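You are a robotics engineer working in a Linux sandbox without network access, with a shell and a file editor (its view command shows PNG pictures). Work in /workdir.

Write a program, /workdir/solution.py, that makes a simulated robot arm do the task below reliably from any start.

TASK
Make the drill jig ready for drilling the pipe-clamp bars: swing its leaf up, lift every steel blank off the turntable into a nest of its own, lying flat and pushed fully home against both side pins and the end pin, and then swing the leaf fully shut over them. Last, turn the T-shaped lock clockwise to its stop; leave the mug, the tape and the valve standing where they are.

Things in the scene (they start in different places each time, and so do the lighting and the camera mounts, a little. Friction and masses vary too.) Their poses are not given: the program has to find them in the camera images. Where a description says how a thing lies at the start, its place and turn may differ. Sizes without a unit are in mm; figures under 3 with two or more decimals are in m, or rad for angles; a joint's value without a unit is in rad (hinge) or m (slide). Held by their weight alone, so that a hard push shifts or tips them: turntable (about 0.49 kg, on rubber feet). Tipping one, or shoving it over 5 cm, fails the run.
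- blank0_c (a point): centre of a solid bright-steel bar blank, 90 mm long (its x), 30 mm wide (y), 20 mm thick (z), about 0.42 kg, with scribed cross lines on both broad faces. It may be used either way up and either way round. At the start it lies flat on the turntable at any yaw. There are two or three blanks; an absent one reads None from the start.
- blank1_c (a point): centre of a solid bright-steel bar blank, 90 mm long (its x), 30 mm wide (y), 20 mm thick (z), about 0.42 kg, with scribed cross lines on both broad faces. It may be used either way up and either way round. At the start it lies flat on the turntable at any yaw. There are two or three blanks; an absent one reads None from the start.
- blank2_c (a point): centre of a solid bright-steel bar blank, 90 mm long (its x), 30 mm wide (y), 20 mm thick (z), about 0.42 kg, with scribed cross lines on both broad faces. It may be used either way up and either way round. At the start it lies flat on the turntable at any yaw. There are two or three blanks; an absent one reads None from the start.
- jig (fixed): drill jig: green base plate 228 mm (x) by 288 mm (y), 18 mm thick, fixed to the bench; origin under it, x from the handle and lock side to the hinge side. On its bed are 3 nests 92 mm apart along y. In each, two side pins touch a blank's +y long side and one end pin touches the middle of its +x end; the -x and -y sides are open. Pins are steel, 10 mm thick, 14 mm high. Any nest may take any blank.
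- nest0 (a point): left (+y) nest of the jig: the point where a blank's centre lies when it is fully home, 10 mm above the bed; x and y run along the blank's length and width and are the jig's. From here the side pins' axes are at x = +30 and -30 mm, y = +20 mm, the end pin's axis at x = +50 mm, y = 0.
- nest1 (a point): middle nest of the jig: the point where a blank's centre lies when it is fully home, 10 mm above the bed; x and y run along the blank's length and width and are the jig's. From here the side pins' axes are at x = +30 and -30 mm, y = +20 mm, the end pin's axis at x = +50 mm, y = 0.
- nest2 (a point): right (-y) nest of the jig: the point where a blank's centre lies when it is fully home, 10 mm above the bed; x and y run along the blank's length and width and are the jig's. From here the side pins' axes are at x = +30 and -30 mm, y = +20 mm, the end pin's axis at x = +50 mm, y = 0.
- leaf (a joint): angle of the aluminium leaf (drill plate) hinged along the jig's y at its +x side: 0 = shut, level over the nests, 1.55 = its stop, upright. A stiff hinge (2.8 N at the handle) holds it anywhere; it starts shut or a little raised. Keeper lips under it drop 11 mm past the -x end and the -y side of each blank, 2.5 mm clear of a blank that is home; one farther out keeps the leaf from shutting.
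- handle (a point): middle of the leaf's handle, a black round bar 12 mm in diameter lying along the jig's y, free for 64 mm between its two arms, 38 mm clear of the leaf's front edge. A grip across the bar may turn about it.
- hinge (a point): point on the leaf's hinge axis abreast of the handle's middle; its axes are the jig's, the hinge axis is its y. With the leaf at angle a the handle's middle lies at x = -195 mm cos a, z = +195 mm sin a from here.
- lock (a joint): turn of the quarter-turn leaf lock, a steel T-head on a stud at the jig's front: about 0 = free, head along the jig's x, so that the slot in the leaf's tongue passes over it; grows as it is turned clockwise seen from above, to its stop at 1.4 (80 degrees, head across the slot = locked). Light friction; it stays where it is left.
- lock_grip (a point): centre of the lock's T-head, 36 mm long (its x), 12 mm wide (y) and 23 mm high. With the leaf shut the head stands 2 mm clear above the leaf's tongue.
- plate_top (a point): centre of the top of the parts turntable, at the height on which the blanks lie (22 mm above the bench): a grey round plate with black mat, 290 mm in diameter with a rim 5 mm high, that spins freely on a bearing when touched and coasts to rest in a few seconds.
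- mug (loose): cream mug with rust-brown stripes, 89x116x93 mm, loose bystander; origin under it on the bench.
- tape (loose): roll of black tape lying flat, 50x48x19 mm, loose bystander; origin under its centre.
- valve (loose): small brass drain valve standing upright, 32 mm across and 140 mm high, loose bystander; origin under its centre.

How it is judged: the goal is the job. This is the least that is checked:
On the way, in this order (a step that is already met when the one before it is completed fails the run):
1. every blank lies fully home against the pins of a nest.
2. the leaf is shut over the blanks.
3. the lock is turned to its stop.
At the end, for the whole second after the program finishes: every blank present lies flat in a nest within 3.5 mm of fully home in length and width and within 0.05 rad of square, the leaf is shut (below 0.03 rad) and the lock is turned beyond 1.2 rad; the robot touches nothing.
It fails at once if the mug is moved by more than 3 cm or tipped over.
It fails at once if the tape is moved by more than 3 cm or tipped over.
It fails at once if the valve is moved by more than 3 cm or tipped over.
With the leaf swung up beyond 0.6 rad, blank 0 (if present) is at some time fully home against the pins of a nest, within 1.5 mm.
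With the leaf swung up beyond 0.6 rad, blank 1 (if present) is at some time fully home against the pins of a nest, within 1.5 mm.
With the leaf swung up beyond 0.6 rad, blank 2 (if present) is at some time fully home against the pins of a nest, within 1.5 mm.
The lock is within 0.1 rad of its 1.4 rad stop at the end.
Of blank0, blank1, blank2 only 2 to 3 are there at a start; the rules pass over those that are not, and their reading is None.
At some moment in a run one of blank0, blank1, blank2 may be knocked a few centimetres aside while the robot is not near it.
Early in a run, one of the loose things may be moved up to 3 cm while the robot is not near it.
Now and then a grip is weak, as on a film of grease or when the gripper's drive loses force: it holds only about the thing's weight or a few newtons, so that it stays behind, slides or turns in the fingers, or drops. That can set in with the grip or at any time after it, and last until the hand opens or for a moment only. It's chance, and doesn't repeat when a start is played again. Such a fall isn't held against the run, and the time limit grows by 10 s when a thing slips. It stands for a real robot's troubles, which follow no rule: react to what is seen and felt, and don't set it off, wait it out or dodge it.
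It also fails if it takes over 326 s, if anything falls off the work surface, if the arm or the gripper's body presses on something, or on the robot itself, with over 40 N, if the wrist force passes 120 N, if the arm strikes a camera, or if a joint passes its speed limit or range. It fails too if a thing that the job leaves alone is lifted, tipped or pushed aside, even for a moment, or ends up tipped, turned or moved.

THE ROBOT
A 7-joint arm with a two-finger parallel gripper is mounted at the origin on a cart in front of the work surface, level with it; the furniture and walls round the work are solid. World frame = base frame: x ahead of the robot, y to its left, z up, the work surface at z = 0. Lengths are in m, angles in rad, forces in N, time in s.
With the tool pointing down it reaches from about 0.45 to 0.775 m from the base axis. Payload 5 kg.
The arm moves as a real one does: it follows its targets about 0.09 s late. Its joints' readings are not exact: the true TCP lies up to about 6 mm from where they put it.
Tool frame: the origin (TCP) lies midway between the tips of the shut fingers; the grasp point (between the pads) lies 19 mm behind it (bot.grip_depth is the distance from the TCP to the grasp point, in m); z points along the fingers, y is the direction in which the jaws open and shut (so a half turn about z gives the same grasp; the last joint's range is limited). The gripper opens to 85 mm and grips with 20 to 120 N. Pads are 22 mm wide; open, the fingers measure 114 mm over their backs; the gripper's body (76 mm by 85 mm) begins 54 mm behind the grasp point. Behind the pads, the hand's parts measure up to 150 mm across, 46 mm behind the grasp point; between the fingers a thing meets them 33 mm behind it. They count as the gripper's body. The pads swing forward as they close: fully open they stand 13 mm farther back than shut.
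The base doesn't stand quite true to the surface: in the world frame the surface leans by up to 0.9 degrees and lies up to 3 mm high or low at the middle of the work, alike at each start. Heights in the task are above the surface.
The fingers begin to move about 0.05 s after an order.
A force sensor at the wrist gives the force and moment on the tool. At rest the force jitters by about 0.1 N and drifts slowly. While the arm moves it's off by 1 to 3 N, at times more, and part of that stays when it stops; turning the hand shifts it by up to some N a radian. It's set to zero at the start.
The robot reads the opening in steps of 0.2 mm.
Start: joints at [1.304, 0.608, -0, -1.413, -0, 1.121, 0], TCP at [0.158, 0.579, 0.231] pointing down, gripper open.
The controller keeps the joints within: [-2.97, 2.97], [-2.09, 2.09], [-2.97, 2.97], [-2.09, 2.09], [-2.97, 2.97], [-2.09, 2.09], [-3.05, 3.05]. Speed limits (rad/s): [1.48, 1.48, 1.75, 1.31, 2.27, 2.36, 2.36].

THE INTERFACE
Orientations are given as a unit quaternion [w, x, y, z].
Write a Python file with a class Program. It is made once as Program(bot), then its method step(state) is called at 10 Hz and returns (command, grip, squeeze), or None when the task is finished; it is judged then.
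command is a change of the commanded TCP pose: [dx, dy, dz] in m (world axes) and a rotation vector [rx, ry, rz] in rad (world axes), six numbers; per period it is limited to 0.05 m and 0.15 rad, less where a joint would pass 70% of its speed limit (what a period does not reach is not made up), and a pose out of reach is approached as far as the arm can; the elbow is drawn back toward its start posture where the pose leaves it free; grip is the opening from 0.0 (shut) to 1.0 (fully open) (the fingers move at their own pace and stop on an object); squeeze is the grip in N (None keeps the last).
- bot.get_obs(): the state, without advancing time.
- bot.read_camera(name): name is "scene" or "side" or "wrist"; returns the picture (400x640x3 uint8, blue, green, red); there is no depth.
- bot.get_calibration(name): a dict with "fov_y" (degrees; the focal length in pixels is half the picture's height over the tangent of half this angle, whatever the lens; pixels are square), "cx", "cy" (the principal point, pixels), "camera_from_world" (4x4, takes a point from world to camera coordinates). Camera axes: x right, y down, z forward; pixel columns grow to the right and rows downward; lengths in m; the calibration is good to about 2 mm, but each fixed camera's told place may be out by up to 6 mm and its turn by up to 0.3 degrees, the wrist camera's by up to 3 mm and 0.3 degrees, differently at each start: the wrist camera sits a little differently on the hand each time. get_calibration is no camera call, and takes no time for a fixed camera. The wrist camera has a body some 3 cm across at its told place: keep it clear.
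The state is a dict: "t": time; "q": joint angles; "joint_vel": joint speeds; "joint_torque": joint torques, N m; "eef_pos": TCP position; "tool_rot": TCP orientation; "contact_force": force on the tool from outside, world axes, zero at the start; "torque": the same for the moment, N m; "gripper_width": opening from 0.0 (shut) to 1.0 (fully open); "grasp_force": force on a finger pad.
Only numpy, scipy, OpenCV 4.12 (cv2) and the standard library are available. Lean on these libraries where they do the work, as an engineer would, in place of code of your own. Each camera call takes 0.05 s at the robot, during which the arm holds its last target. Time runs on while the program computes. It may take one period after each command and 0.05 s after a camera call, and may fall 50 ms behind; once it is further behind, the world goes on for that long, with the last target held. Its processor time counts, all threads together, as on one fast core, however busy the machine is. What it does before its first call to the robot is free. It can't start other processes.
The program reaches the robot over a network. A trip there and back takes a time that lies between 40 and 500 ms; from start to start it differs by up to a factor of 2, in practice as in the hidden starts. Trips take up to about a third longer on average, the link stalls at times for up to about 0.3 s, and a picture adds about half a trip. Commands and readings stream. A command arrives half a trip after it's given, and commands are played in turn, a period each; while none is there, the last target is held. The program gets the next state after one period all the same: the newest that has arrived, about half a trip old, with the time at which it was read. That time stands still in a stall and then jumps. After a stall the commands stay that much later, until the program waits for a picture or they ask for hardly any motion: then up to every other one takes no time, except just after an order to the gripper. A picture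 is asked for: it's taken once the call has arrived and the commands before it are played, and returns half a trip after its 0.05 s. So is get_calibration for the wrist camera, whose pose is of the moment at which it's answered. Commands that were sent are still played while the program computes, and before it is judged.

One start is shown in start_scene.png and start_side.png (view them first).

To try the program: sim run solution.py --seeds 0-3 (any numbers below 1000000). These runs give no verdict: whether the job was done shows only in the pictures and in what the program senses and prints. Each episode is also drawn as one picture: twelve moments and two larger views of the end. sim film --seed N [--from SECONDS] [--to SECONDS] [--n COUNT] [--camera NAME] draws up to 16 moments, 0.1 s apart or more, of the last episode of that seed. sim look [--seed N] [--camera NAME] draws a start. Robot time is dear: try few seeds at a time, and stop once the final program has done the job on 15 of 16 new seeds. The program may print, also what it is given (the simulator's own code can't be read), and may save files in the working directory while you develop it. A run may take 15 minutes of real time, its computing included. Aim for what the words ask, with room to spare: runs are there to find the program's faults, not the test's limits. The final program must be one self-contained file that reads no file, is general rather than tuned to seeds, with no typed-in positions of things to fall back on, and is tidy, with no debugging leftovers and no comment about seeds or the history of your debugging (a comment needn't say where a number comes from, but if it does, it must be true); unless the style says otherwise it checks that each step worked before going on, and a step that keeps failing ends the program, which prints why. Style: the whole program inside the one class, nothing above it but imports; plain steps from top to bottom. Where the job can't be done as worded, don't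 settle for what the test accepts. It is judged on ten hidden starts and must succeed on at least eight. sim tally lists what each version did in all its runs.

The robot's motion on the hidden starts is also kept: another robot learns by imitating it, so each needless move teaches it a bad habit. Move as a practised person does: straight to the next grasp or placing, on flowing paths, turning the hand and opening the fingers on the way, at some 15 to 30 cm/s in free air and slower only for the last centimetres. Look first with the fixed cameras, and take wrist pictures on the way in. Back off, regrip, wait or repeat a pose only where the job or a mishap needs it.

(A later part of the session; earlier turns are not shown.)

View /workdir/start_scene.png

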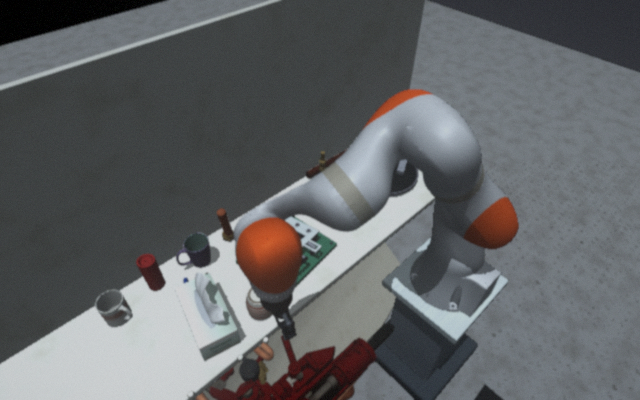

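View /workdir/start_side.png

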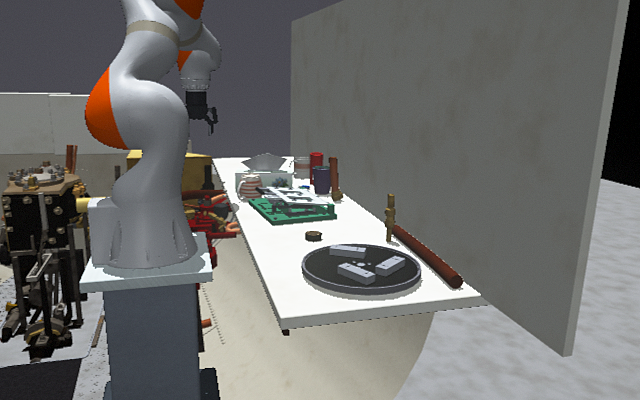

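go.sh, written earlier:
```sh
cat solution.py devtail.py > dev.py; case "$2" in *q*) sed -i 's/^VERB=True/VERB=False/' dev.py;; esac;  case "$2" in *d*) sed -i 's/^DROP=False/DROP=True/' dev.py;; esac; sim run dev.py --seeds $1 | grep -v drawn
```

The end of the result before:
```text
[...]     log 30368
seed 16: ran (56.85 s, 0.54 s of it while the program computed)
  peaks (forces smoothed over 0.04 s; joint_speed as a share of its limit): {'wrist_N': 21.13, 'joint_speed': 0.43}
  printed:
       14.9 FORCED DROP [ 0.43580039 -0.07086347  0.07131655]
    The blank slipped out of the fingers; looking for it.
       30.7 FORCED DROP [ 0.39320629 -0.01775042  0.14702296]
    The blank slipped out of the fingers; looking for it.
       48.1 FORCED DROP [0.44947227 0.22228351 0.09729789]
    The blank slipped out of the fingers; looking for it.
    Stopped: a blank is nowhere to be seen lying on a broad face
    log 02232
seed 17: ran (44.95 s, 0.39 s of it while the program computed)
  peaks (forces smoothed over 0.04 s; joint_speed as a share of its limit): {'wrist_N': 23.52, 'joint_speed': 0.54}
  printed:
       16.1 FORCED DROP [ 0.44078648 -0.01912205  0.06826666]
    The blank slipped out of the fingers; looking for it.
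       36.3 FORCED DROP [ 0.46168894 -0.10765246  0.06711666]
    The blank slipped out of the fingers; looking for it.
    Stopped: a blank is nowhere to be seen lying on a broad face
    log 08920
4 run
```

```bash
cd /workdir && cat solution.py
```

```bash
cd /workdir && cat devtail.py go.sh lg.py ed.py t3.py; sim tally; ls
```

```text
from itertools import combinations, product
from types import SimpleNamespace

import cv2
import numpy as np
from scipy.interpolate import BSpline
from scipy.optimize import least_squares
from scipy.spatial.transform import Rotation


class Program:
    """Opens the drill jig, loads every blank, shuts the leaf and locks it.

    The job is a generator that yields one command per period. Lengths are in m. A pose is a 4x4
    matrix. A hand pose is [x, y, z, yaw, pitch]: the TCP, the heading of the hand's camera side
    (not wrapped, so it also tells how the last joint stands) and a turn about the jaws' axis.
    """

    # The jig, in a frame on the bench under the middle nest.
    BED = 0.018
    NESTS = (-0.092, 0.0, 0.092)
    HINGE = np.array([0.095, 0.046, 0.0438])
    HANDLE_RADIUS = 0.195
    LEAF_OPEN = 1.52
    LOCK_TOP = np.array([-0.077, -0.046, 0.0728])
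    LOCK_STOP = 1.4

    # A blank, in a frame at its centre. Its two punch marks are not evenly placed.
    BLANK = np.array([0.045, 0.015, 0.010])
    MARKS = np.array([[0.030, 0.0, 0.010], [-0.025, 0.0, 0.010]])
    TABLE_TOP = 0.022
    TABLE_RADIUS = 0.145

    # The robot.
    JAWS = 0.085
    SHOULDER = np.array([0.0, 0.0, 0.36])
    WRIST_TO_TCP = 0.2994
    MIN_REACH = 0.417
    SPEED = 0.28

    def __init__(self, bot):
        self.bot = bot
        self.state = bot.get_obs()
        self.fresh = True
        self.position = np.array(self.state["eef_pos"])
        self.rotation = Rotation.from_quat(self.state["tool_rot"], scalar_first=True).as_matrix()
        self.hand = np.r_[self.position, self.heading(self.rotation), 0.0]
        self.opening, self.squeeze = self.JAWS, 20.0
        self.told_mount = self.mount = self.free_force = None
        self.up = np.array([0.0, 0.0, 1.0])
        self.jig = self.table = self.valve = self.side = self.held = None
        self.leaf = self.lock = 0.0
        self.loose = []
        self.seated = {}
        self.count = 2
        self.commands = self.job()

    def step(self, state):
        self.fresh = state["t"] > self.state["t"]
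        self.state = state
        try:
            return next(self.commands, None)
        except RuntimeError as reason:
            print(f"Stopped: {reason}")
            return None

    # ------------------------------------------------------------------ the job

    def job(self):
        self.calibrate_wrist_camera()
        self.find_stations()
        yield from self.first_look_at_jig()
        yield from self.open_leaf()
        yield from self.survey(self.table)
        for _ in range(4):
            yield from self.load_blanks()
            if (yield from self.shut_leaf()):
                break
            yield from self.open_leaf()
        else:
            raise RuntimeError("the leaf does not shut over the blanks")
        yield from self.turn_lock()
        print(f"Done: {len(self.seated)} blanks home, leaf shut and locked.")

    def find_stations(self):
        """Places the jig and the turntable roughly, from the fixed side camera."""
        view = self.picture("side")
        self.jig = self.search_jig(view, np.array([0.55, 0.0]), (0.35, 0.65), self.BED / 4)
        self.table = self.search_table(view, np.array([0.55, 0.0]), (0.35, 0.65))
        self.side = np.sign(self.bearing(self.jig[:3, 3]) - self.heading(self.jig)) or 1.0

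    def first_look_at_jig(self):
        above = self.on_jig(-0.04, 0.02 * self.side, 0.3)
        yield from self.follow([self.hand, np.r_[above, self.handle_yaw(), 0.0]])
        view = yield from self.look()
        self.jig = self.search_jig(view, self.jig[:2, 3], (0.22, 0.26), self.BED)
        self.fit_jig(view, bed_visible=False)
        self.leaf = self.measure_leaf(view)

    def open_leaf(self):
        for attempt in range(6):
            if self.leaf > self.LEAF_OPEN - 0.06:
                self.up = self.jig[:3, 2]
                return
            if attempt:
                print(f"The leaf stayed at {self.leaf:.2f} rad; taking the handle again.")
            yield from self.swing_leaf(self.LEAF_OPEN)
            yield from self.follow([self.hand, self.hand + [0, 0, 0.055, 0, 0]])
            view = yield from self.look()
            self.fit_jig(view, bed_visible=self.leaf > 1.2)
            self.leaf = self.measure_leaf(view)
        raise RuntimeError("the leaf does not open")

    def load_blanks(self):
        for _ in range(15):
            if len(self.seated) == len(self.NESTS) or (len(self.seated) >= self.count and not self.loose):
                return
            if not self.loose:
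                yield from self.search_for_blanks()
            elif (yield from self.pick_blank()):
                yield from self.place_blank()
        raise RuntimeError("a blank cannot be brought home")

    def shut_leaf(self):
        """Returns False if a blank has to be put right first."""
        above = self.handle_pose(self.leaf) + [0, 0, 0.05, 0, 0]
        self.opening = 0.04
        yield from self.travel(above)
        view = yield from self.look()
        self.fit_jig(view, bed_visible=True)
        self.leaf = self.measure_leaf(view)
        self.update_blanks(view, tolerance=0.0025)
        if len(self.seated) < self.count:
            print("A blank has left its nest; putting it back.")
            return False
        for _ in range(4):
            blocked = yield from self.swing_leaf(0.0)
            if self.leaf < 0.15:
                yield from self.travel(self.lock_pose(0.0) + [0, 0, 0.08, 0, 0])
            else:
                yield from self.follow([self.hand, self.hand + [0, 0, 0.055, 0, 0]])
            view = yield from self.look()
            self.fit_jig(view, bed_visible=False)
            self.leaf = self.measure_leaf(view)
            if (blocked and self.leaf > 0.03) or (self.leaf < 0.02 and self.blank_between_nests(view)):
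                print("A blank is in the leaf's way; opening it again.")
                self.seated = {}
                return False
            if self.leaf < 0.02:
                self.lock = self.measure_lock(view)
                return True
            print(f"The leaf stayed at {self.leaf:.2f} rad; taking the handle again.")
        raise RuntimeError("the leaf does not shut")

    def turn_lock(self):
        for _ in range(4):
            self.opening = 0.036
            grasp = self.lock_pose(self.lock)
            yield from self.descend(grasp)
            if (yield from self.grip(0.012, 25.0)):
                yield from self.turn_to_stop()
            yield from self.release(0.034)
            yield from self.follow([self.hand, self.hand + [0, 0, 0.08, 0, 0]])
            view = yield from self.look()
            self.fit_jig(view, bed_visible=False)
            self.lock = self.measure_lock(view)
            if self.lock > self.LOCK_STOP - 0.07:
                return
            print(f"The lock stayed at {self.lock:.2f} rad; turning it again.")
        raise RuntimeError("the lock does not turn to its stop")

    # ------------------------------------------------------------------ leaf and lock

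    def handle_yaw(self):
        return self.heading(self.jig) + self.side * np.pi / 2

    def handle_pose(self, angle, depth=0.015):
        bar = self.transform(self.jig @ self.leaf_frame(angle), [-self.HANDLE_RADIUS, 0, 0])
        return self.hand_at(bar, self.handle_yaw(), depth)

    def lock_pose(self, angle):
        return self.hand_at(self.on_jig(*self.LOCK_TOP), self.heading(self.jig) - angle, 0.017)

    def swing_leaf(self, goal):
        """Takes the handle, swings it to the goal and lets go. Returns whether it met a stop.

        On the way up the bar rolls towards the fingertips, so it is taken deeper at first.
        """
        start, shutting = self.leaf, goal < self.leaf
        depth, rolling = (0.013, 0.0) if shutting else (0.019, 0.0055)
        self.opening = 0.038
        grasp = self.handle_pose(start, depth)
        if abs(grasp[3] - self.hand[3]) > 0.5:
            yield from self.travel(grasp + [0, 0, 0.05, 0, 0])
        yield from self.descend(grasp)
        stopped, give = False, np.zeros(3)
        if (yield from self.grip(0.012, 20.0)):
            end = 0.015 if shutting else goal
            angles = start + (end - start) * self.progress(abs(end - start) / 0.85, ramp=7)
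            for angle in np.r_[angles, np.arange(0.01, -0.042, -0.005) if shutting else []]:
                along = (self.jig @ self.leaf_frame(self.leaf))[:3, 2] * (-1 if shutting else 1)
                load = self.force() - self.free_force
                stopped = -load @ along > (10.0 if abs(angle - goal) < 0.04 else 25.0)
                if stopped or self.width() < 0.006:
                    break
                if self.fresh:
                    give += 1.5e-5 * (load - (load @ along) * along)
                self.leaf = angle
                yield self.command(self.handle_pose(angle, depth - rolling * (angle - start)) + np.r_[give, 0, 0])
        yield from self.release(0.038)
        return stopped

    def turn_to_stop(self):
        """Turns the gripped lock clockwise until its stop is felt, giving way sideways."""
        start, rest_torque = self.lock, self.state["torque"][2]
        near = self.LOCK_STOP - 0.03
        angles = np.r_[start + (near - start) * self.progress(abs(near - start) / 1.2),
                       np.arange(near + 0.012, self.LOCK_STOP + 0.09, 0.012)]
        give = np.zeros(3)
        for angle in angles:
            if angle > near - 0.1 and self.state["torque"][2] - rest_torque > 0.3:
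                break
            if self.fresh:
                give[:2] += 1.5e-5 * (self.force() - self.free_force)[:2]
            yield self.command(self.lock_pose(angle) + np.r_[give, 0, 0])

    # ------------------------------------------------------------------ blanks

    def survey(self, centre, height=0.27):
        """Looks down on a place, by default from high enough to see the whole turntable."""
        self.opening = self.JAWS
        yaw = self.bearing(centre) + np.clip(self.hand[3] - self.bearing(centre), -2.95, 2.95)
        ahead = centre[:2] + 0.02 * np.array([np.cos(yaw), np.sin(yaw)])
        yield from self.travel(np.r_[ahead, height, yaw, 0.0])
        view = yield from self.look()
        if np.linalg.norm(centre[:2] - self.table[:2]) < 0.03 and height > 0.25:
            self.table = self.search_table(view, self.table[:2], (0.24, 0.24))
        if self.near(centre, [self.jig], 0.05) and height > 0.25:
            self.fit_jig(view, bed_visible=True)
            self.update_blanks(view, tolerance=0.0015)
        else:
            self.update_blanks(view)

    def search_for_blanks(self):
        places = [self.table, (self.table + self.jig[:3, 3]) / 2, self.on_jig(-0.04, 0, 0)]
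        for place in sorted(places, key=lambda place: np.linalg.norm(place - self.hand[:3])):
            yield from self.survey(place)
            if self.loose or len(self.seated) >= self.count:
                return
        raise RuntimeError("a blank is nowhere to be seen lying on a broad face")

    def next_nest(self):
        """Nests fill from -y, so that a blank knocked off its pins stays out of the empty ones."""
        table_on_left = self.transform(np.linalg.inv(self.jig), self.table)[1] > 0
        order = (1, 2, 0) if self.count == 2 and table_on_left else (0, 1, 2)
        return min((nest for nest in order if nest not in self.seated),
                   key=lambda nest: self.near(self.on_jig(0, self.NESTS[nest], 0), self.loose, 0.06))

    def nest_yaw(self, nest):
        """Heading that keeps the camera away from the raised leaf."""
        yaw = self.heading(self.jig)
        turn = self.bearing(self.on_jig(0, self.NESTS[nest], 0)) - yaw
        return yaw + np.pi * np.sign(turn + 0.03 * self.side)

    def choose_grasp(self, candidates):
        """Returns the blank, hand pose and opening that leave room and turn the hand least.

        Strays from the turntable come first. A grip far off centre or a shallow one is a last resort.
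        """
        options = []
        place_yaw = self.nest_yaw(self.next_nest())
        shapes = list(product((0, -0.007, 0.007, -0.02, 0.02, -0.033, 0.033), (0.052, 0.043, 0.036), (0.0045, -0.001)))
        for blank, half_turns in product(candidates, range(-2, 3)):
            yaw = self.heading(blank) + half_turns * np.pi
            stray = np.linalg.norm(blank[:2, 3] - self.table[:2]) > self.TABLE_RADIUS
            if abs(yaw - self.bearing(blank[:3, 3])) > (np.pi + 0.04 if stray else 3.0):
                continue
            pitch = -np.arcsin(blank[:3, 0] @ self.up) * (-1) ** half_turns
            effort = (abs(yaw - self.hand[3]) + abs(yaw - place_yaw) - 10 * stray
                      + 3 * np.linalg.norm(blank[:2, 3] - self.hand[:2]))
            obstacles = self.obstacles(ignore=blank)
            for shift, opening, depth in shapes:
                grasp = self.hand_at(self.transform(blank, [shift, 0, 0]), yaw, depth, pitch)
                room = self.clearance([grasp], opening, obstacles, None)[0]
                cost = (effort + 30 * abs(shift) + 20 * (abs(shift) > 0.01) - 30 * opening - 300 * depth
                        + 1000 * max(0.0, 0.006 - room) + 100 * (room < 0.0015))
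                options.append((cost, room, blank, grasp, opening))
                if room > 0.006 and shift == 0:
                    break
        return min(options, key=lambda option: option[0])[1:]

    def pick_blank(self):
        """Looks at a blank from just above until it is found lying still, and grips it."""
        room, blank, grasp, self.opening = self.choose_grasp(self.loose)
        for _ in range(5):
            expected = blank[:3, 3]
            yield from self.travel(np.r_[grasp[:3] + [0, 0, 0.085], grasp[3], 0.0])
            view = yield from self.look()
            seen = [other for other in self.update_blanks(view) if self.near(expected, [other], 0.07)]
            if not seen:
                print("A blank is not where it was; looking for it.")
                self.loose = [other for other in self.loose if other is not blank]
                yield from self.survey(expected, 0.2)
                return False
            nearest = min(seen, key=lambda other: np.linalg.norm(other[:3, 3] - expected))
            room, blank, grasp, self.opening = self.choose_grasp([nearest])
            if room < 0.0015:
                room, blank, grasp, self.opening = self.choose_grasp(self.loose)
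            if self.near(expected, [blank], 0.015) and abs(grasp[3] - self.hand[3]) < 0.5:
                break
        if room < 0.0015:
            raise RuntimeError("there is no room for the fingers beside any blank")
        if not (yield from self.descend(grasp)) or not (yield from self.grip(0.031, 30.0)):
            print("Missed the blank; looking again.")
            yield from self.release(0.046)
            return False
        self.loose = [other for other in self.loose if other is not blank]
< truncated lines 318-690 >
....array(end, float)
        length = np.linalg.norm(end - start)
        count = max(2, round(length / spacing))
        return [(start + (end - start) * (i + 0.5) / count, (end - start) / length) for i in range(count)]

    def placed(self, pose, probes):
        return np.stack([self.transform(pose, probes[:, 0]), probes[:, 1] @ pose[:3, :3].T], axis=1)

    def fit_jig(self, view, bed_visible):
        """Refines the jig's pose on the borders of its green: rim, bolt heads and the nests' pads."""
        rim = [(0.075, 0.1434), (-0.1144, 0.1434), (-0.1144, -0.1434), (0.075, -0.1434)]
        probes = [p for a, b in zip(rim, rim[1:]) for p in self.line((*a, 0.0163), (*b, 0.0163), 0.008)]
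        for x, y, a in product((-0.0998, 0.0698), (-0.1278, 0.1278), np.arange(8) * np.pi / 4):
            probes.append(((x + 0.006 * np.cos(a), y + 0.006 * np.sin(a), 0.021), (np.sin(a), -np.cos(a), 0)))
        for y in self.NESTS if bed_visible else ():
            pad = [(0.052, y - 0.02), (-0.052, y - 0.02), (-0.052, y + 0.02), (0.052, y + 0.02)]
            probes += [p for a, b in zip(pad, pad[1:]) for p in self.line((*a, self.BED), (*b, self.BED), 0.007)]
        start, change, scale = self.jig, np.zeros(6), view.focal / view.pose[2, 3]
        for reach in (int(0.011 * scale), int(0.005 * scale), 3, 2):
            change = self.fit_edges(view, view.green, np.array(probes), lambda x: start @ self.pose(x[:3], x[3:]),
                                    change, [0.01, 0.01, 0.01, 0.02, 0.02, 0.05], reach)
        self.jig = start @ self.pose(change[:3], change[3:])

    def fit_edges(self, view, image, probes, pose_for, values, spread, reach):
        """Adjusts the values, which are small and of the given spread, to put a model on its edges."""
        pixels, normals, strength = self.find_edges(view, image, self.placed(pose_for(values), probes), reach)
        found = strength > 0.3
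        if found.sum() < 12:
            raise RuntimeError("the wrist camera does not show what it should")

        def misfit(x):
            model = self.project(view, self.transform(pose_for(x), probes[found, 0]))
            return np.r_[np.sum((model - pixels[found]) * normals[found], axis=1), x / spread]

        return least_squares(misfit, values, loss="soft_l1" if reach > 7 else "cauchy", f_scale=reach / 5,
                             x_scale=0.01, ftol=1e-3, max_nfev=8).x

    def find_spots(self, view, radius, height):
        """Pixel centres of dark round spots of a given radius that lie at about a given height."""
        size = view.focal * radius / (view.pose[2, 3] - height)
        shade = np.ascontiguousarray(view.log[..., 1])
        line_width = 2 * max(1, round(0.35 * size)) + 1
        unscribed = cv2.morphologyEx(shade, cv2.MORPH_CLOSE, np.ones((line_width, line_width), np.uint8))
        reach = round(1.6 * size + 0.7)
        ring = cv2.circle(np.zeros((2 * reach + 1,) * 2, np.uint8), (reach, reach), reach, 1)
        dip = cv2.erode(unscribed, ring) - cv2.GaussianBlur(shade, (0, 0), 0.35 * size)
        _, _, stats, centres = cv2.connectedComponentsWithStats((dip > 0.15).astype(np.uint8))
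        centres = centres[1:][stats[1:, cv2.CC_STAT_AREA] > 0.15 * size ** 2]
        if not len(centres):
            return centres
        angles = np.linspace(0, 2 * np.pi, 24, endpoint=False)
        spokes, radii = np.c_[np.cos(angles), np.sin(angles)], np.linspace(0.2, 1.8, 21) * size
        for _ in range(3):
            profiles = self.sample(shade, centres[:, None, None] + spokes[:, None] * radii[:, None])
            rises = np.maximum(np.diff(profiles, axis=2), 0) ** 3 + 1e-9
            rims = rises @ (radii[1:] + radii[:-1]) / 2 / rises.sum(axis=2)
            rims = np.clip(rims - np.median(rims, axis=1, keepdims=True), -0.25 * size, 0.25 * size)
            centres = centres + 2 * rims @ spokes / len(spokes)
        depths = profiles[..., -4:].max(axis=2) - profiles[..., 3:6].mean(axis=2)
        surround = np.percentile(profiles[..., -4:].max(axis=2), 25, axis=1)
        return centres[(np.percentile(depths, 30, axis=1) > 0.2) & (surround > np.log(55))]

    def measure_leaf(self, view):
        """The angle at which the black handle and the drill bushes best fit the picture."""
        holes = np.r_[self.find_spots(view, 0.0042, 0.06 + 0.09 * np.sin(self.leaf)), [[-99.0, -99.0]]]
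        bushes = [(-u, y - self.HINGE[1], 0.0079) for u in (0.065, 0.12) for y in self.NESTS]
        bar = [(-self.HANDLE_RADIUS, y, 0) for y in np.linspace(-0.028, 0.028, 9)]
        brightness = view.log[..., 1] + 0.5 * view.green
        angles, scores = np.arange(-0.03, 1.6, 0.004), []
        for angle in angles:
            leaf = self.jig @ self.leaf_frame(angle)
            axis = self.transform(leaf, bar)
            across = np.cross(leaf[:3, 1], axis[4] - view.pose[:3, 3])
            across *= 0.001 / np.linalg.norm(across)
            strips = np.multiply.outer([-9, -7.5, 7.5, 9, -4.5, -2, 2, 4.5], across)[:, None] + axis
            shades = self.sample(brightness, self.project(view, strips))
            contrast = np.minimum(shades[:2].mean(axis=0), shades[2:4].mean(axis=0)) - shades[4:].mean(axis=0)
            gaps = np.linalg.norm(self.project(view, self.transform(leaf, bushes))[:, None] - holes, axis=2)
            scores.append(np.clip(contrast, 0, 2).mean() + 0.6 * np.sum(1 / (1 + (gaps.min(axis=1) / 2) ** 2)))
        if max(scores) < 0.4:
            raise RuntimeError("the leaf is not in sight")
        return angles[np.argmax(scores)]

    def measure_lock(self, view):
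        """The turn at which the T-head's outline best fits the picture."""
        corners = [(0.018, 0.0057, -0.001), (-0.018, 0.0057, -0.001), (-0.018, -0.0057, -0.001), (0.018, -0.0057, -0.001)]
        probes = np.array([p for a, b in zip(corners, corners[1:] + corners[:1]) for p in self.line(a, b, 0.003)])
        angles = np.arange(-0.2, 1.6, 0.01)
        scores = [np.minimum(self.find_edges(view, view.log, self.placed(
            self.jig @ self.pose(self.LOCK_TOP, [0, 0, -angle]), probes), 0)[2], 0.6).mean() for angle in angles]
        return angles[np.argmax(np.convolve(scores, np.hanning(9), "same"))]

    def blank_outline(self, view, blank):
        """Probes on the borders of a blank's top, and on the foot of each side that shows."""
        eye = self.transform(np.linalg.inv(blank), view.pose[:3, 3])
        corners = np.array([(1, 1, 1), (-1, 1, 1), (-1, -1, 1), (1, -1, 1), (1, 1, 1)]) * (self.BLANK - 0.0003)
        probes = []
        for a, b in zip(corners, corners[1:]):
            probes += self.line(a, b, 0.004)[1:-1]
            if np.cross(b - a, eye - a)[2] < -0.01 * np.linalg.norm(b - a):
                probes += self.line(a * [1, 1, -1], b * [1, 1, -1], 0.004)[1:-1]
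        return np.array(probes)

    def likeness(self, view, blank):
        """The weakest of three signs of a blank's top: scribed lines, plain steel, straight sides."""
        def shades(image, xs, ys):
            grid = np.stack(np.meshgrid(xs, ys, [self.BLANK[2]], indexing="ij"), axis=-1)[:, :, 0]
            return self.sample(image, self.project(view, self.transform(blank, grid)))

        across, stations = np.array([-0.002, 0.002, -0.0005, 0.0, 0.0005]), (-0.009, -0.007, -0.005, 0.005, 0.007, 0.009)
        lines = [shades(view.log, x + across, stations)[..., 1] for x in self.MARKS[:, 0]]
        scribed = np.mean([line[:2].min(axis=0) - line[2:].min(axis=0) > 0.06 for line in lines])
        xs, ys = np.linspace(-0.019, 0.024, 20), np.linspace(-0.011, 0.011, 10)
        face = shades(view.log, xs, ys)[..., 1]
        even = (np.abs(np.diff(face, axis=0))[:, 1:] < 0.1) & (np.abs(np.diff(face, axis=1))[1:] < 0.1)
        punches = [shades(view.log, x + across / 2, across / 2)[..., 1].min() for x in self.MARKS[:, 0]]
        steel = (face > max(*punches, np.log(45)) + 0.2) & (shades(view.green, xs, ys) < 0.4)
        plain = np.mean(even & steel[1:, 1:])
        probes = self.blank_outline(view, blank)
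        sides = self.find_edges(view, view.log, self.placed(blank, probes[np.abs(probes[:, 1, 0]) > 0.5]), 2)[2]
        return min(scribed + 0.2, plain, np.mean(sides > 0.12))

    def blank_pose(self, view, marks, pitch=0.0, roll=0.0):
        """The pose of a blank whose punch marks show at the given pixels."""
        first, second = (ray / -(ray @ self.up) for ray in self.rays(view, marks))
        spacing = self.MARKS[0, 0] - self.MARKS[1, 0]
        gap, drop = first - second, spacing * np.sin(pitch) * second
        depth = (gap @ drop + np.sqrt(abs((gap @ drop) ** 2 - gap @ gap * (drop @ drop - spacing ** 2)))) / (gap @ gap)
        along = (depth * gap - drop) / spacing
        across = np.cross(self.up, along) / np.cos(pitch)
        pose = np.eye(4)
        pose[:3, :3] = np.column_stack([along, across, np.cross(along, across)]) @ self.turn([roll, 0, 0])
        pose[:3, 3] = view.pose[:3, 3] + depth * first - pose[:3, :3] @ self.MARKS[0]
        return pose

    def outline_contrast(self, view, blank):
        """How well the ends and the sides of a blank at this pose lie on edges in the picture."""
        probes = self.blank_outline(view, blank)
        strength = np.minimum(self.find_edges(view, view.log, self.placed(blank, probes), 0)[2], 0.5)
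        ends = np.abs(probes[:, 1, 1]) > 0.5
        return strength[ends].mean() + strength[~ends].mean()

    def settle_pose(self, view, marks):
        """Finds which way round a blank lies and how it tilts. Level is the likeliest."""
        def merit(guess):
            way, pitch, roll = guess
            pose = self.blank_pose(view, marks[::way], pitch, roll)
            return self.outline_contrast(view, pose) - 0.1 * bool(pitch or roll) - 0.15 * np.hypot(pitch, roll)

        best = max([(1, 0, 0), (-1, 0, 0)], key=merit)
        if merit(best) < 0.8:
            best = max(product((1, -1), np.arange(-5, 6) * 0.09, np.arange(-3, 4) * 0.17), key=merit)
        way, pitch, roll = best
        return marks[::way], self.blank_pose(view, marks[::way], pitch, roll)

    def find_marks(self, view, height=0.04):
        """The pixels of each pair of punch marks that belongs to a blank at about the given height."""
        spots = self.find_spots(view, 0.0022, height)
        rays = self.rays(view, spots)
        places = view.pose[:3, 3] + rays * (height - view.pose[2, 3]) / rays[:, 2:]
        nearby = [i for i, place in enumerate(places) if self.off_course(place) < 0.19]
        found = []
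        for i, j in combinations(nearby, 2):
            if 0.04 < np.linalg.norm(places[i] - places[j]) < 0.075:
                blank = self.blank_pose(view, spots[[i, j]])
                if abs(blank[2, 3] + self.BLANK[2] - height) < 0.045 and self.off_course(blank[:3, 3]) < 0.16:
                    found.append((self.likeness(view, blank), spots[[i, j]]))
        pairs = []
        for likeness, marks in sorted(found, key=lambda match: -match[0]):
            if likeness > 0.58 and all(np.linalg.norm(marks[:, None] - other, axis=2).min() > 5 for other in pairs):
                pairs.append(marks)
        return pairs

    def measure_held(self, view):
        """Refines the blank's pose in the hand and returns whether it has stayed as it was gripped."""
        tool = self.tool_pose(self.hand)
        tool[:3, :3] = self.rotation
        expected = tool @ self.held
        for marks, way in product(self.find_marks(view, expected[2, 3] + self.BLANK[2]), (1, -1)):
            blank = self.blank_pose(view, marks[::way])
            shift = np.abs(self.transform(np.linalg.inv(expected), blank[:3, 3]))
            if blank[:3, 0] @ expected[:3, 0] > 0.995 and np.all(shift < [0.004, 0.004, 0.003]):
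                self.held = np.linalg.inv(tool) @ blank
                return True
        return False

    def blank_between_nests(self, view):
        """Whether the green of the bed is hidden where it should show beside the shut leaf's bars."""
        strips = [[self.on_jig(x, nest - 0.042 + y, self.BED) for x in np.linspace(-0.02, 0.02, 9)
                   for y in (-0.002, 0.002)] for nest in self.NESTS]
        return np.any(self.sample(view.green, self.project(view, np.array(strips))).mean(axis=1) < 0.25)

    def error_in_nest(self, view, marks, nest):
        """How far the punch marks of a blank lying on the bed are from their places at home."""
        to_jig = np.linalg.inv(self.jig)
        eye, rays = self.transform(to_jig, view.pose[:3, 3]), self.rays(view, marks) @ to_jig[:3, :3].T
        points = eye + rays * (self.BED + 2 * self.BLANK[2] - eye[2]) / rays[:, 2:]
        along = np.sign(points[0, 0] - points[1, 0]) * self.MARKS[:, 0]
        return max(abs(np.mean(points[:, 0] - along)), *np.abs(points[:, 1] - self.NESTS[nest]))

    def update_blanks(self, view, tolerance=None):
        """Takes in the blanks in a picture and returns those that are not home.

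        With a tolerance, the jig has been fitted to this picture and its nests are judged anew.
        """
        seen, home = [], {}
        for pair in self.find_marks(view):
            marks, blank = self.settle_pose(view, pair)
            errors = [self.error_in_nest(view, marks, nest) for nest in range(len(self.NESTS))]
            nest = int(np.argmin(errors))
            if errors[nest] < (tolerance or 0.009 * (nest in self.seated)):
                home[nest] = blank
            else:
                seen.append(blank)
        self.seated = {nest: blank for nest, blank in self.seated.items()
                       if not self.near(blank[:3, 3], seen, 0.075)} | home
        self.loose = seen + [blank for blank in self.loose
                             if not self.in_plain_view(view, self.transform(blank, self.MARKS))
                             and not self.near(blank[:3, 3], seen + list(home.values()), 0.04)]
        self.count = min(len(self.NESTS), max(self.count, len(home) + len(seen)))
        return seen

    # ------------------------------------------------------------------ geometry

    @staticmethod
    def turn(rotation_vector):
        return cv2.Rodrigues(np.array(rotation_vector, float))[0]

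    def pose(self, position, rotation_vector=(0, 0, 0)):
        pose = np.eye(4)
        pose[:3, :3], pose[:3, 3] = self.turn(rotation_vector), position
        return pose

    @staticmethod
    def transform(pose, points):
        return np.asarray(points) @ pose[:3, :3].T + pose[:3, 3]

    @staticmethod
    def near(point, poses, distance):
        return any(np.linalg.norm(point[:2] - pose[:2, 3]) < distance for pose in poses)

    @staticmethod
    def heading(pose):
        return np.arctan2(pose[1, 0], pose[0, 0])

    @staticmethod
    def bearing(point):
        return np.arctan2(point[1], point[0])

    def on_jig(self, x, y, z):
        return self.transform(self.jig, [x, y, z])

    def leaf_frame(self, angle):
        return self.pose(self.HINGE, [0, angle, 0])
```

```text


import pickle as _pk, time as _tm, inspect as _ins
_Base = Program
class Program(_Base):
    def __init__(s, bot):
        s.L=[]; s.PICS=[]; s.name=None; super().__init__(bot)
    def where(s):
        g=s.commands; n=[]
        while g is not None and hasattr(g,'gi_code'):
            n.append(g.gi_code.co_name); g=g.gi_yieldfrom
        return '/'.join(n[1:])
    def picture(s,name):
        v=super().picture(name)
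        if s.name is None: s.name='%05d'%(int(v.image.sum())%100000)
        s.PICS.append(dict(name=name,im=v.image.astype(np.uint8),c={'camera_from_world':v.from_world,'cx':v.centre[0],'cy':v.centre[1],'fov_y':2*np.degrees(np.arctan(200/v.focal))},t=s.state['t'],jig=s.jig,leaf=s.leaf,hand=s.hand.copy(),held=s.held,up=s.up,table=s.table,by=_ins.currentframe().f_back.f_back.f_code.co_name))
        return v
    def error_in_nest(s,v,m,n):
        e=super().error_in_nest(v,m,n)
        if e<.02 and VERB: print('   %.1f nest %d err %.2f'%(s.state['t'],n,e*1000))
        return e
    def measure_leaf(s,v):
        a=super().measure_leaf(v)
        if VERB: print('   %.1f leaf %.3f (thought %.3f)'%(s.state['t'],a,s.leaf))
        return a
    def measure_lock(s,v):
        a=super().measure_lock(v)
        if VERB: print('   %.1f lock %.3f'%(s.state['t'],a))
        return a
    def measure_held(s,v):
        h=s.held; b=super().measure_held(v)
        if VERB: print('   %.1f held'%s.state['t'],b,np.round(h[:3,3]*1000,1),np.round(s.held[:3,3]*1000,1))
        return b
    def step(s,st):
        t=_tm.process_time()
        try: r=super().step(st)
        except Exception:
            import traceback; print(traceback.format_exc()); r=None
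        if DROP and r is not None:
            if s.where().endswith('place_blank/travel/follow') and s.held is not None:
                s.k=getattr(s,'k',0)+1
                if s.k==1: s.tries=getattr(s,'tries',0)+1; s.u=np.random.default_rng(int(s.name)+s.tries).uniform(.15,.95); s.p0=s.hand[:2].copy(); s.far=np.linalg.norm(s.p0-s.table[:2])<.14 and s.__dict__.get('last')!=len(s.seated)
                goal=s.on_jig(0,s.NESTS[s.next_nest()],0)[:2]
                if s.far and np.linalg.norm(s.hand[:2]-s.p0)>s.u*np.linalg.norm(goal-s.p0): s.far=False; s.dropping=2; s.last=len(s.seated); print('   %.1f FORCED DROP'%st['t'],s.hand[:3])
            else: s.k=0
            if getattr(s,'dropping',0): s.dropping-=1; r=(r[0],.42,r[2])
        s.L.append(dict(st=st,hand=s.hand.copy(),open=s.opening,w=s.where(),cpu=_tm.process_time()-t,jig=s.jig,cmd=r))
        if r is None:
            print('log',s.name); _pk.dump((s.PICS,s.L),open('/workdir/d/r%s.pkl'%s.name,'wb'))
        return r
VERB=True
DROP=False
cat solution.py devtail.py > dev.py; case "$2" in *q*) sed -i 's/^VERB=True/VERB=False/' dev.py;; esac;  case "$2" in *d*) sed -i 's/^DROP=False/DROP=True/' dev.py;; esac; sim run dev.py --seeds $1 | grep -v drawn
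from lib import *
import sys
P,L=pickle.load(open('d/r%s.pkl'%sys.argv[1],'rb'))
if len(sys.argv)>3 and sys.argv[2]!='p':
    for l in L:
        s=l['st']
        if float(sys.argv[2])<=s['t']<=float(sys.argv[3]):
            Rj=l['jig'][:3,:3].T
            print('%.2f'%s['t'],l['w'][-34:],np.round(tr(np.linalg.inv(l['jig']),l['hand'][:3])*1000,1),'%.2f'%l['hand'][3],np.round(Rj@(s['eef_pos']-l['hand'][:3])*1000,1),'F',np.round(Rj@s['contact_force'],1),'Tz %.2f w %.1f g %.0f q3 %.2f q7 %.2f'%(s['torque'][2],s['gripper_width']*85,s['grasp_force'],s['q'][2],s['q'][6]))
elif len(sys.argv)>2:
    idx=[int(a) for a in sys.argv[3:]] or range(len(P))
    ims=[]
    for i in idx:
        im=P[i]['im'].copy();cv2.putText(im,'%d %.1f %s'%(i,P[i]['t'],P[i]['by']),(5,390),0,.6,(0,255,255));ims.append(im)
    n=4 if len(ims)>9 else 3 if len(ims)>4 else 2
    ims+=[ims[0]*0]*(-len(ims)%n);o=np.vstack([np.hstack(ims[i:i+n]) for i in range(0,len(ims),n)])
    cv2.imwrite('pics/a.png',cv2.resize(o,None,fx=.75,fy=.75,interpolation=cv2.INTER_AREA) if n==4 else o)
else:
    import itertools
    for w,g in itertools.groupby(L,key=lambda l:l['w']):
        g=list(g);print('%5.1f %3d %-55s Fmax %4.0f cpu %.2f'%(g[0]['st']['t'],len(g),w,max(np.linalg.norm(l['st']['contact_force']) for l in g),max(l['cpu'] for l in g)))
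import re
def sub(a,b,f='solution.py'):
    s=open(f).read(); assert s.count(a)==1,(s.count(a),a); open(f,'w').write(s.replace(a,b))
def fn(name,b,f='solution.py'):
    s=open(f).read(); m=re.search(r'    (@staticmethod\n    )?def %s\(.*?(?=\n    (def |@|# ---)|\Z)'%name,s,re.S); assert m,name
    open(f,'w').write(s[:m.start()]+(b.strip('\n')+'\n' if b else '')+s[m.end()+(0 if b else 1):])
from off import *
import sys
for n in sys.argv[1:]:
    PP,L=pickle.load(open('d/r%s.pkl'%n,'rb'));P.valve=None
    for i,p in enumerate(PP):
        if p['by'] not in('survey','pick_blank','place_blank','shut_leaf'): continue
        v=view(p['im'],p['c']);P.up=p['up'];P.jig=p['jig'];P.table=p['table'];t=time.process_time();h=.04 if p['held'] is None else p['hand'][2]+.006
        P.valve=None;P.note_valve(v)
        F=[P.settle_pose(v,m) for m in P.find_marks(v,h)];t=time.process_time()-t
        print(n,i,p['by'][:6],'H' if p['held'] is not None else ' ','%.2f'%t,'' if P.valve is None else 'V%s'%np.round(P.valve[:2],3),*['%s %.2f %.2f c%.2f l%.2f|'%(np.round(b[:3,3]*1000).astype(int),b[:3,0]@P.up,b[:3,1]@P.up,P.outline_contrast(v,b),P.likeness(v,b)) for m,b in F])
version 1, probe0.py: 8 runs, on seeds 0-7; peak wrist force 0 N, highest fall 0 mm, largest shift of a thing to be left alone 0 mm
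version 2, probe1.py: 2 runs, on seeds 0-1; peak wrist force 4 N, highest fall 0 mm, largest shift of a thing to be left alone 0 mm
version 3, probe2.py: 1 runs, on seeds 0; peak wrist force 86 N, highest fall 0 mm, largest shift of a thing to be left alone 0 mm
version 4, dev.py: 2 runs, on seeds 0-1; peak wrist force 74 N, highest fall 0 mm, largest shift of a thing to be left alone 0 mm
version 5, dev.py: 8 runs, on seeds 2-9; peak wrist force 75 N, highest fall 3 mm, largest shift of a thing to be left alone 0 mm
version 6, dev.py: 4 runs, on seeds 10-13; peak wrist force 50 N, highest fall 99 mm, largest shift of a thing to be left alone 67 mm
version 7, dev.py: 4 runs, on seeds 14-17; peak wrist force 64 N, highest fall 99 mm, largest shift of a thing to be left alone 73 mm
The program as it stands hasn't run.
ba.py
ba2.py
ba3.py
d
dev.py
devtail.py
e1.py
e2.py
e3.py
e4.py
e5.py
e6.py
e7.py
ed.py
go.sh
lg.py
lib.py
off.py
pics
probe0.py
probe1.py
probe2.py
solution.py
start_scene.png
start_side.png
t1.py
t2.py
t3.py
t4.py
t5.py
t6.py
t7.py
v0.py
v1.py
v2.py
v3.py
v4.py
v5.py
```

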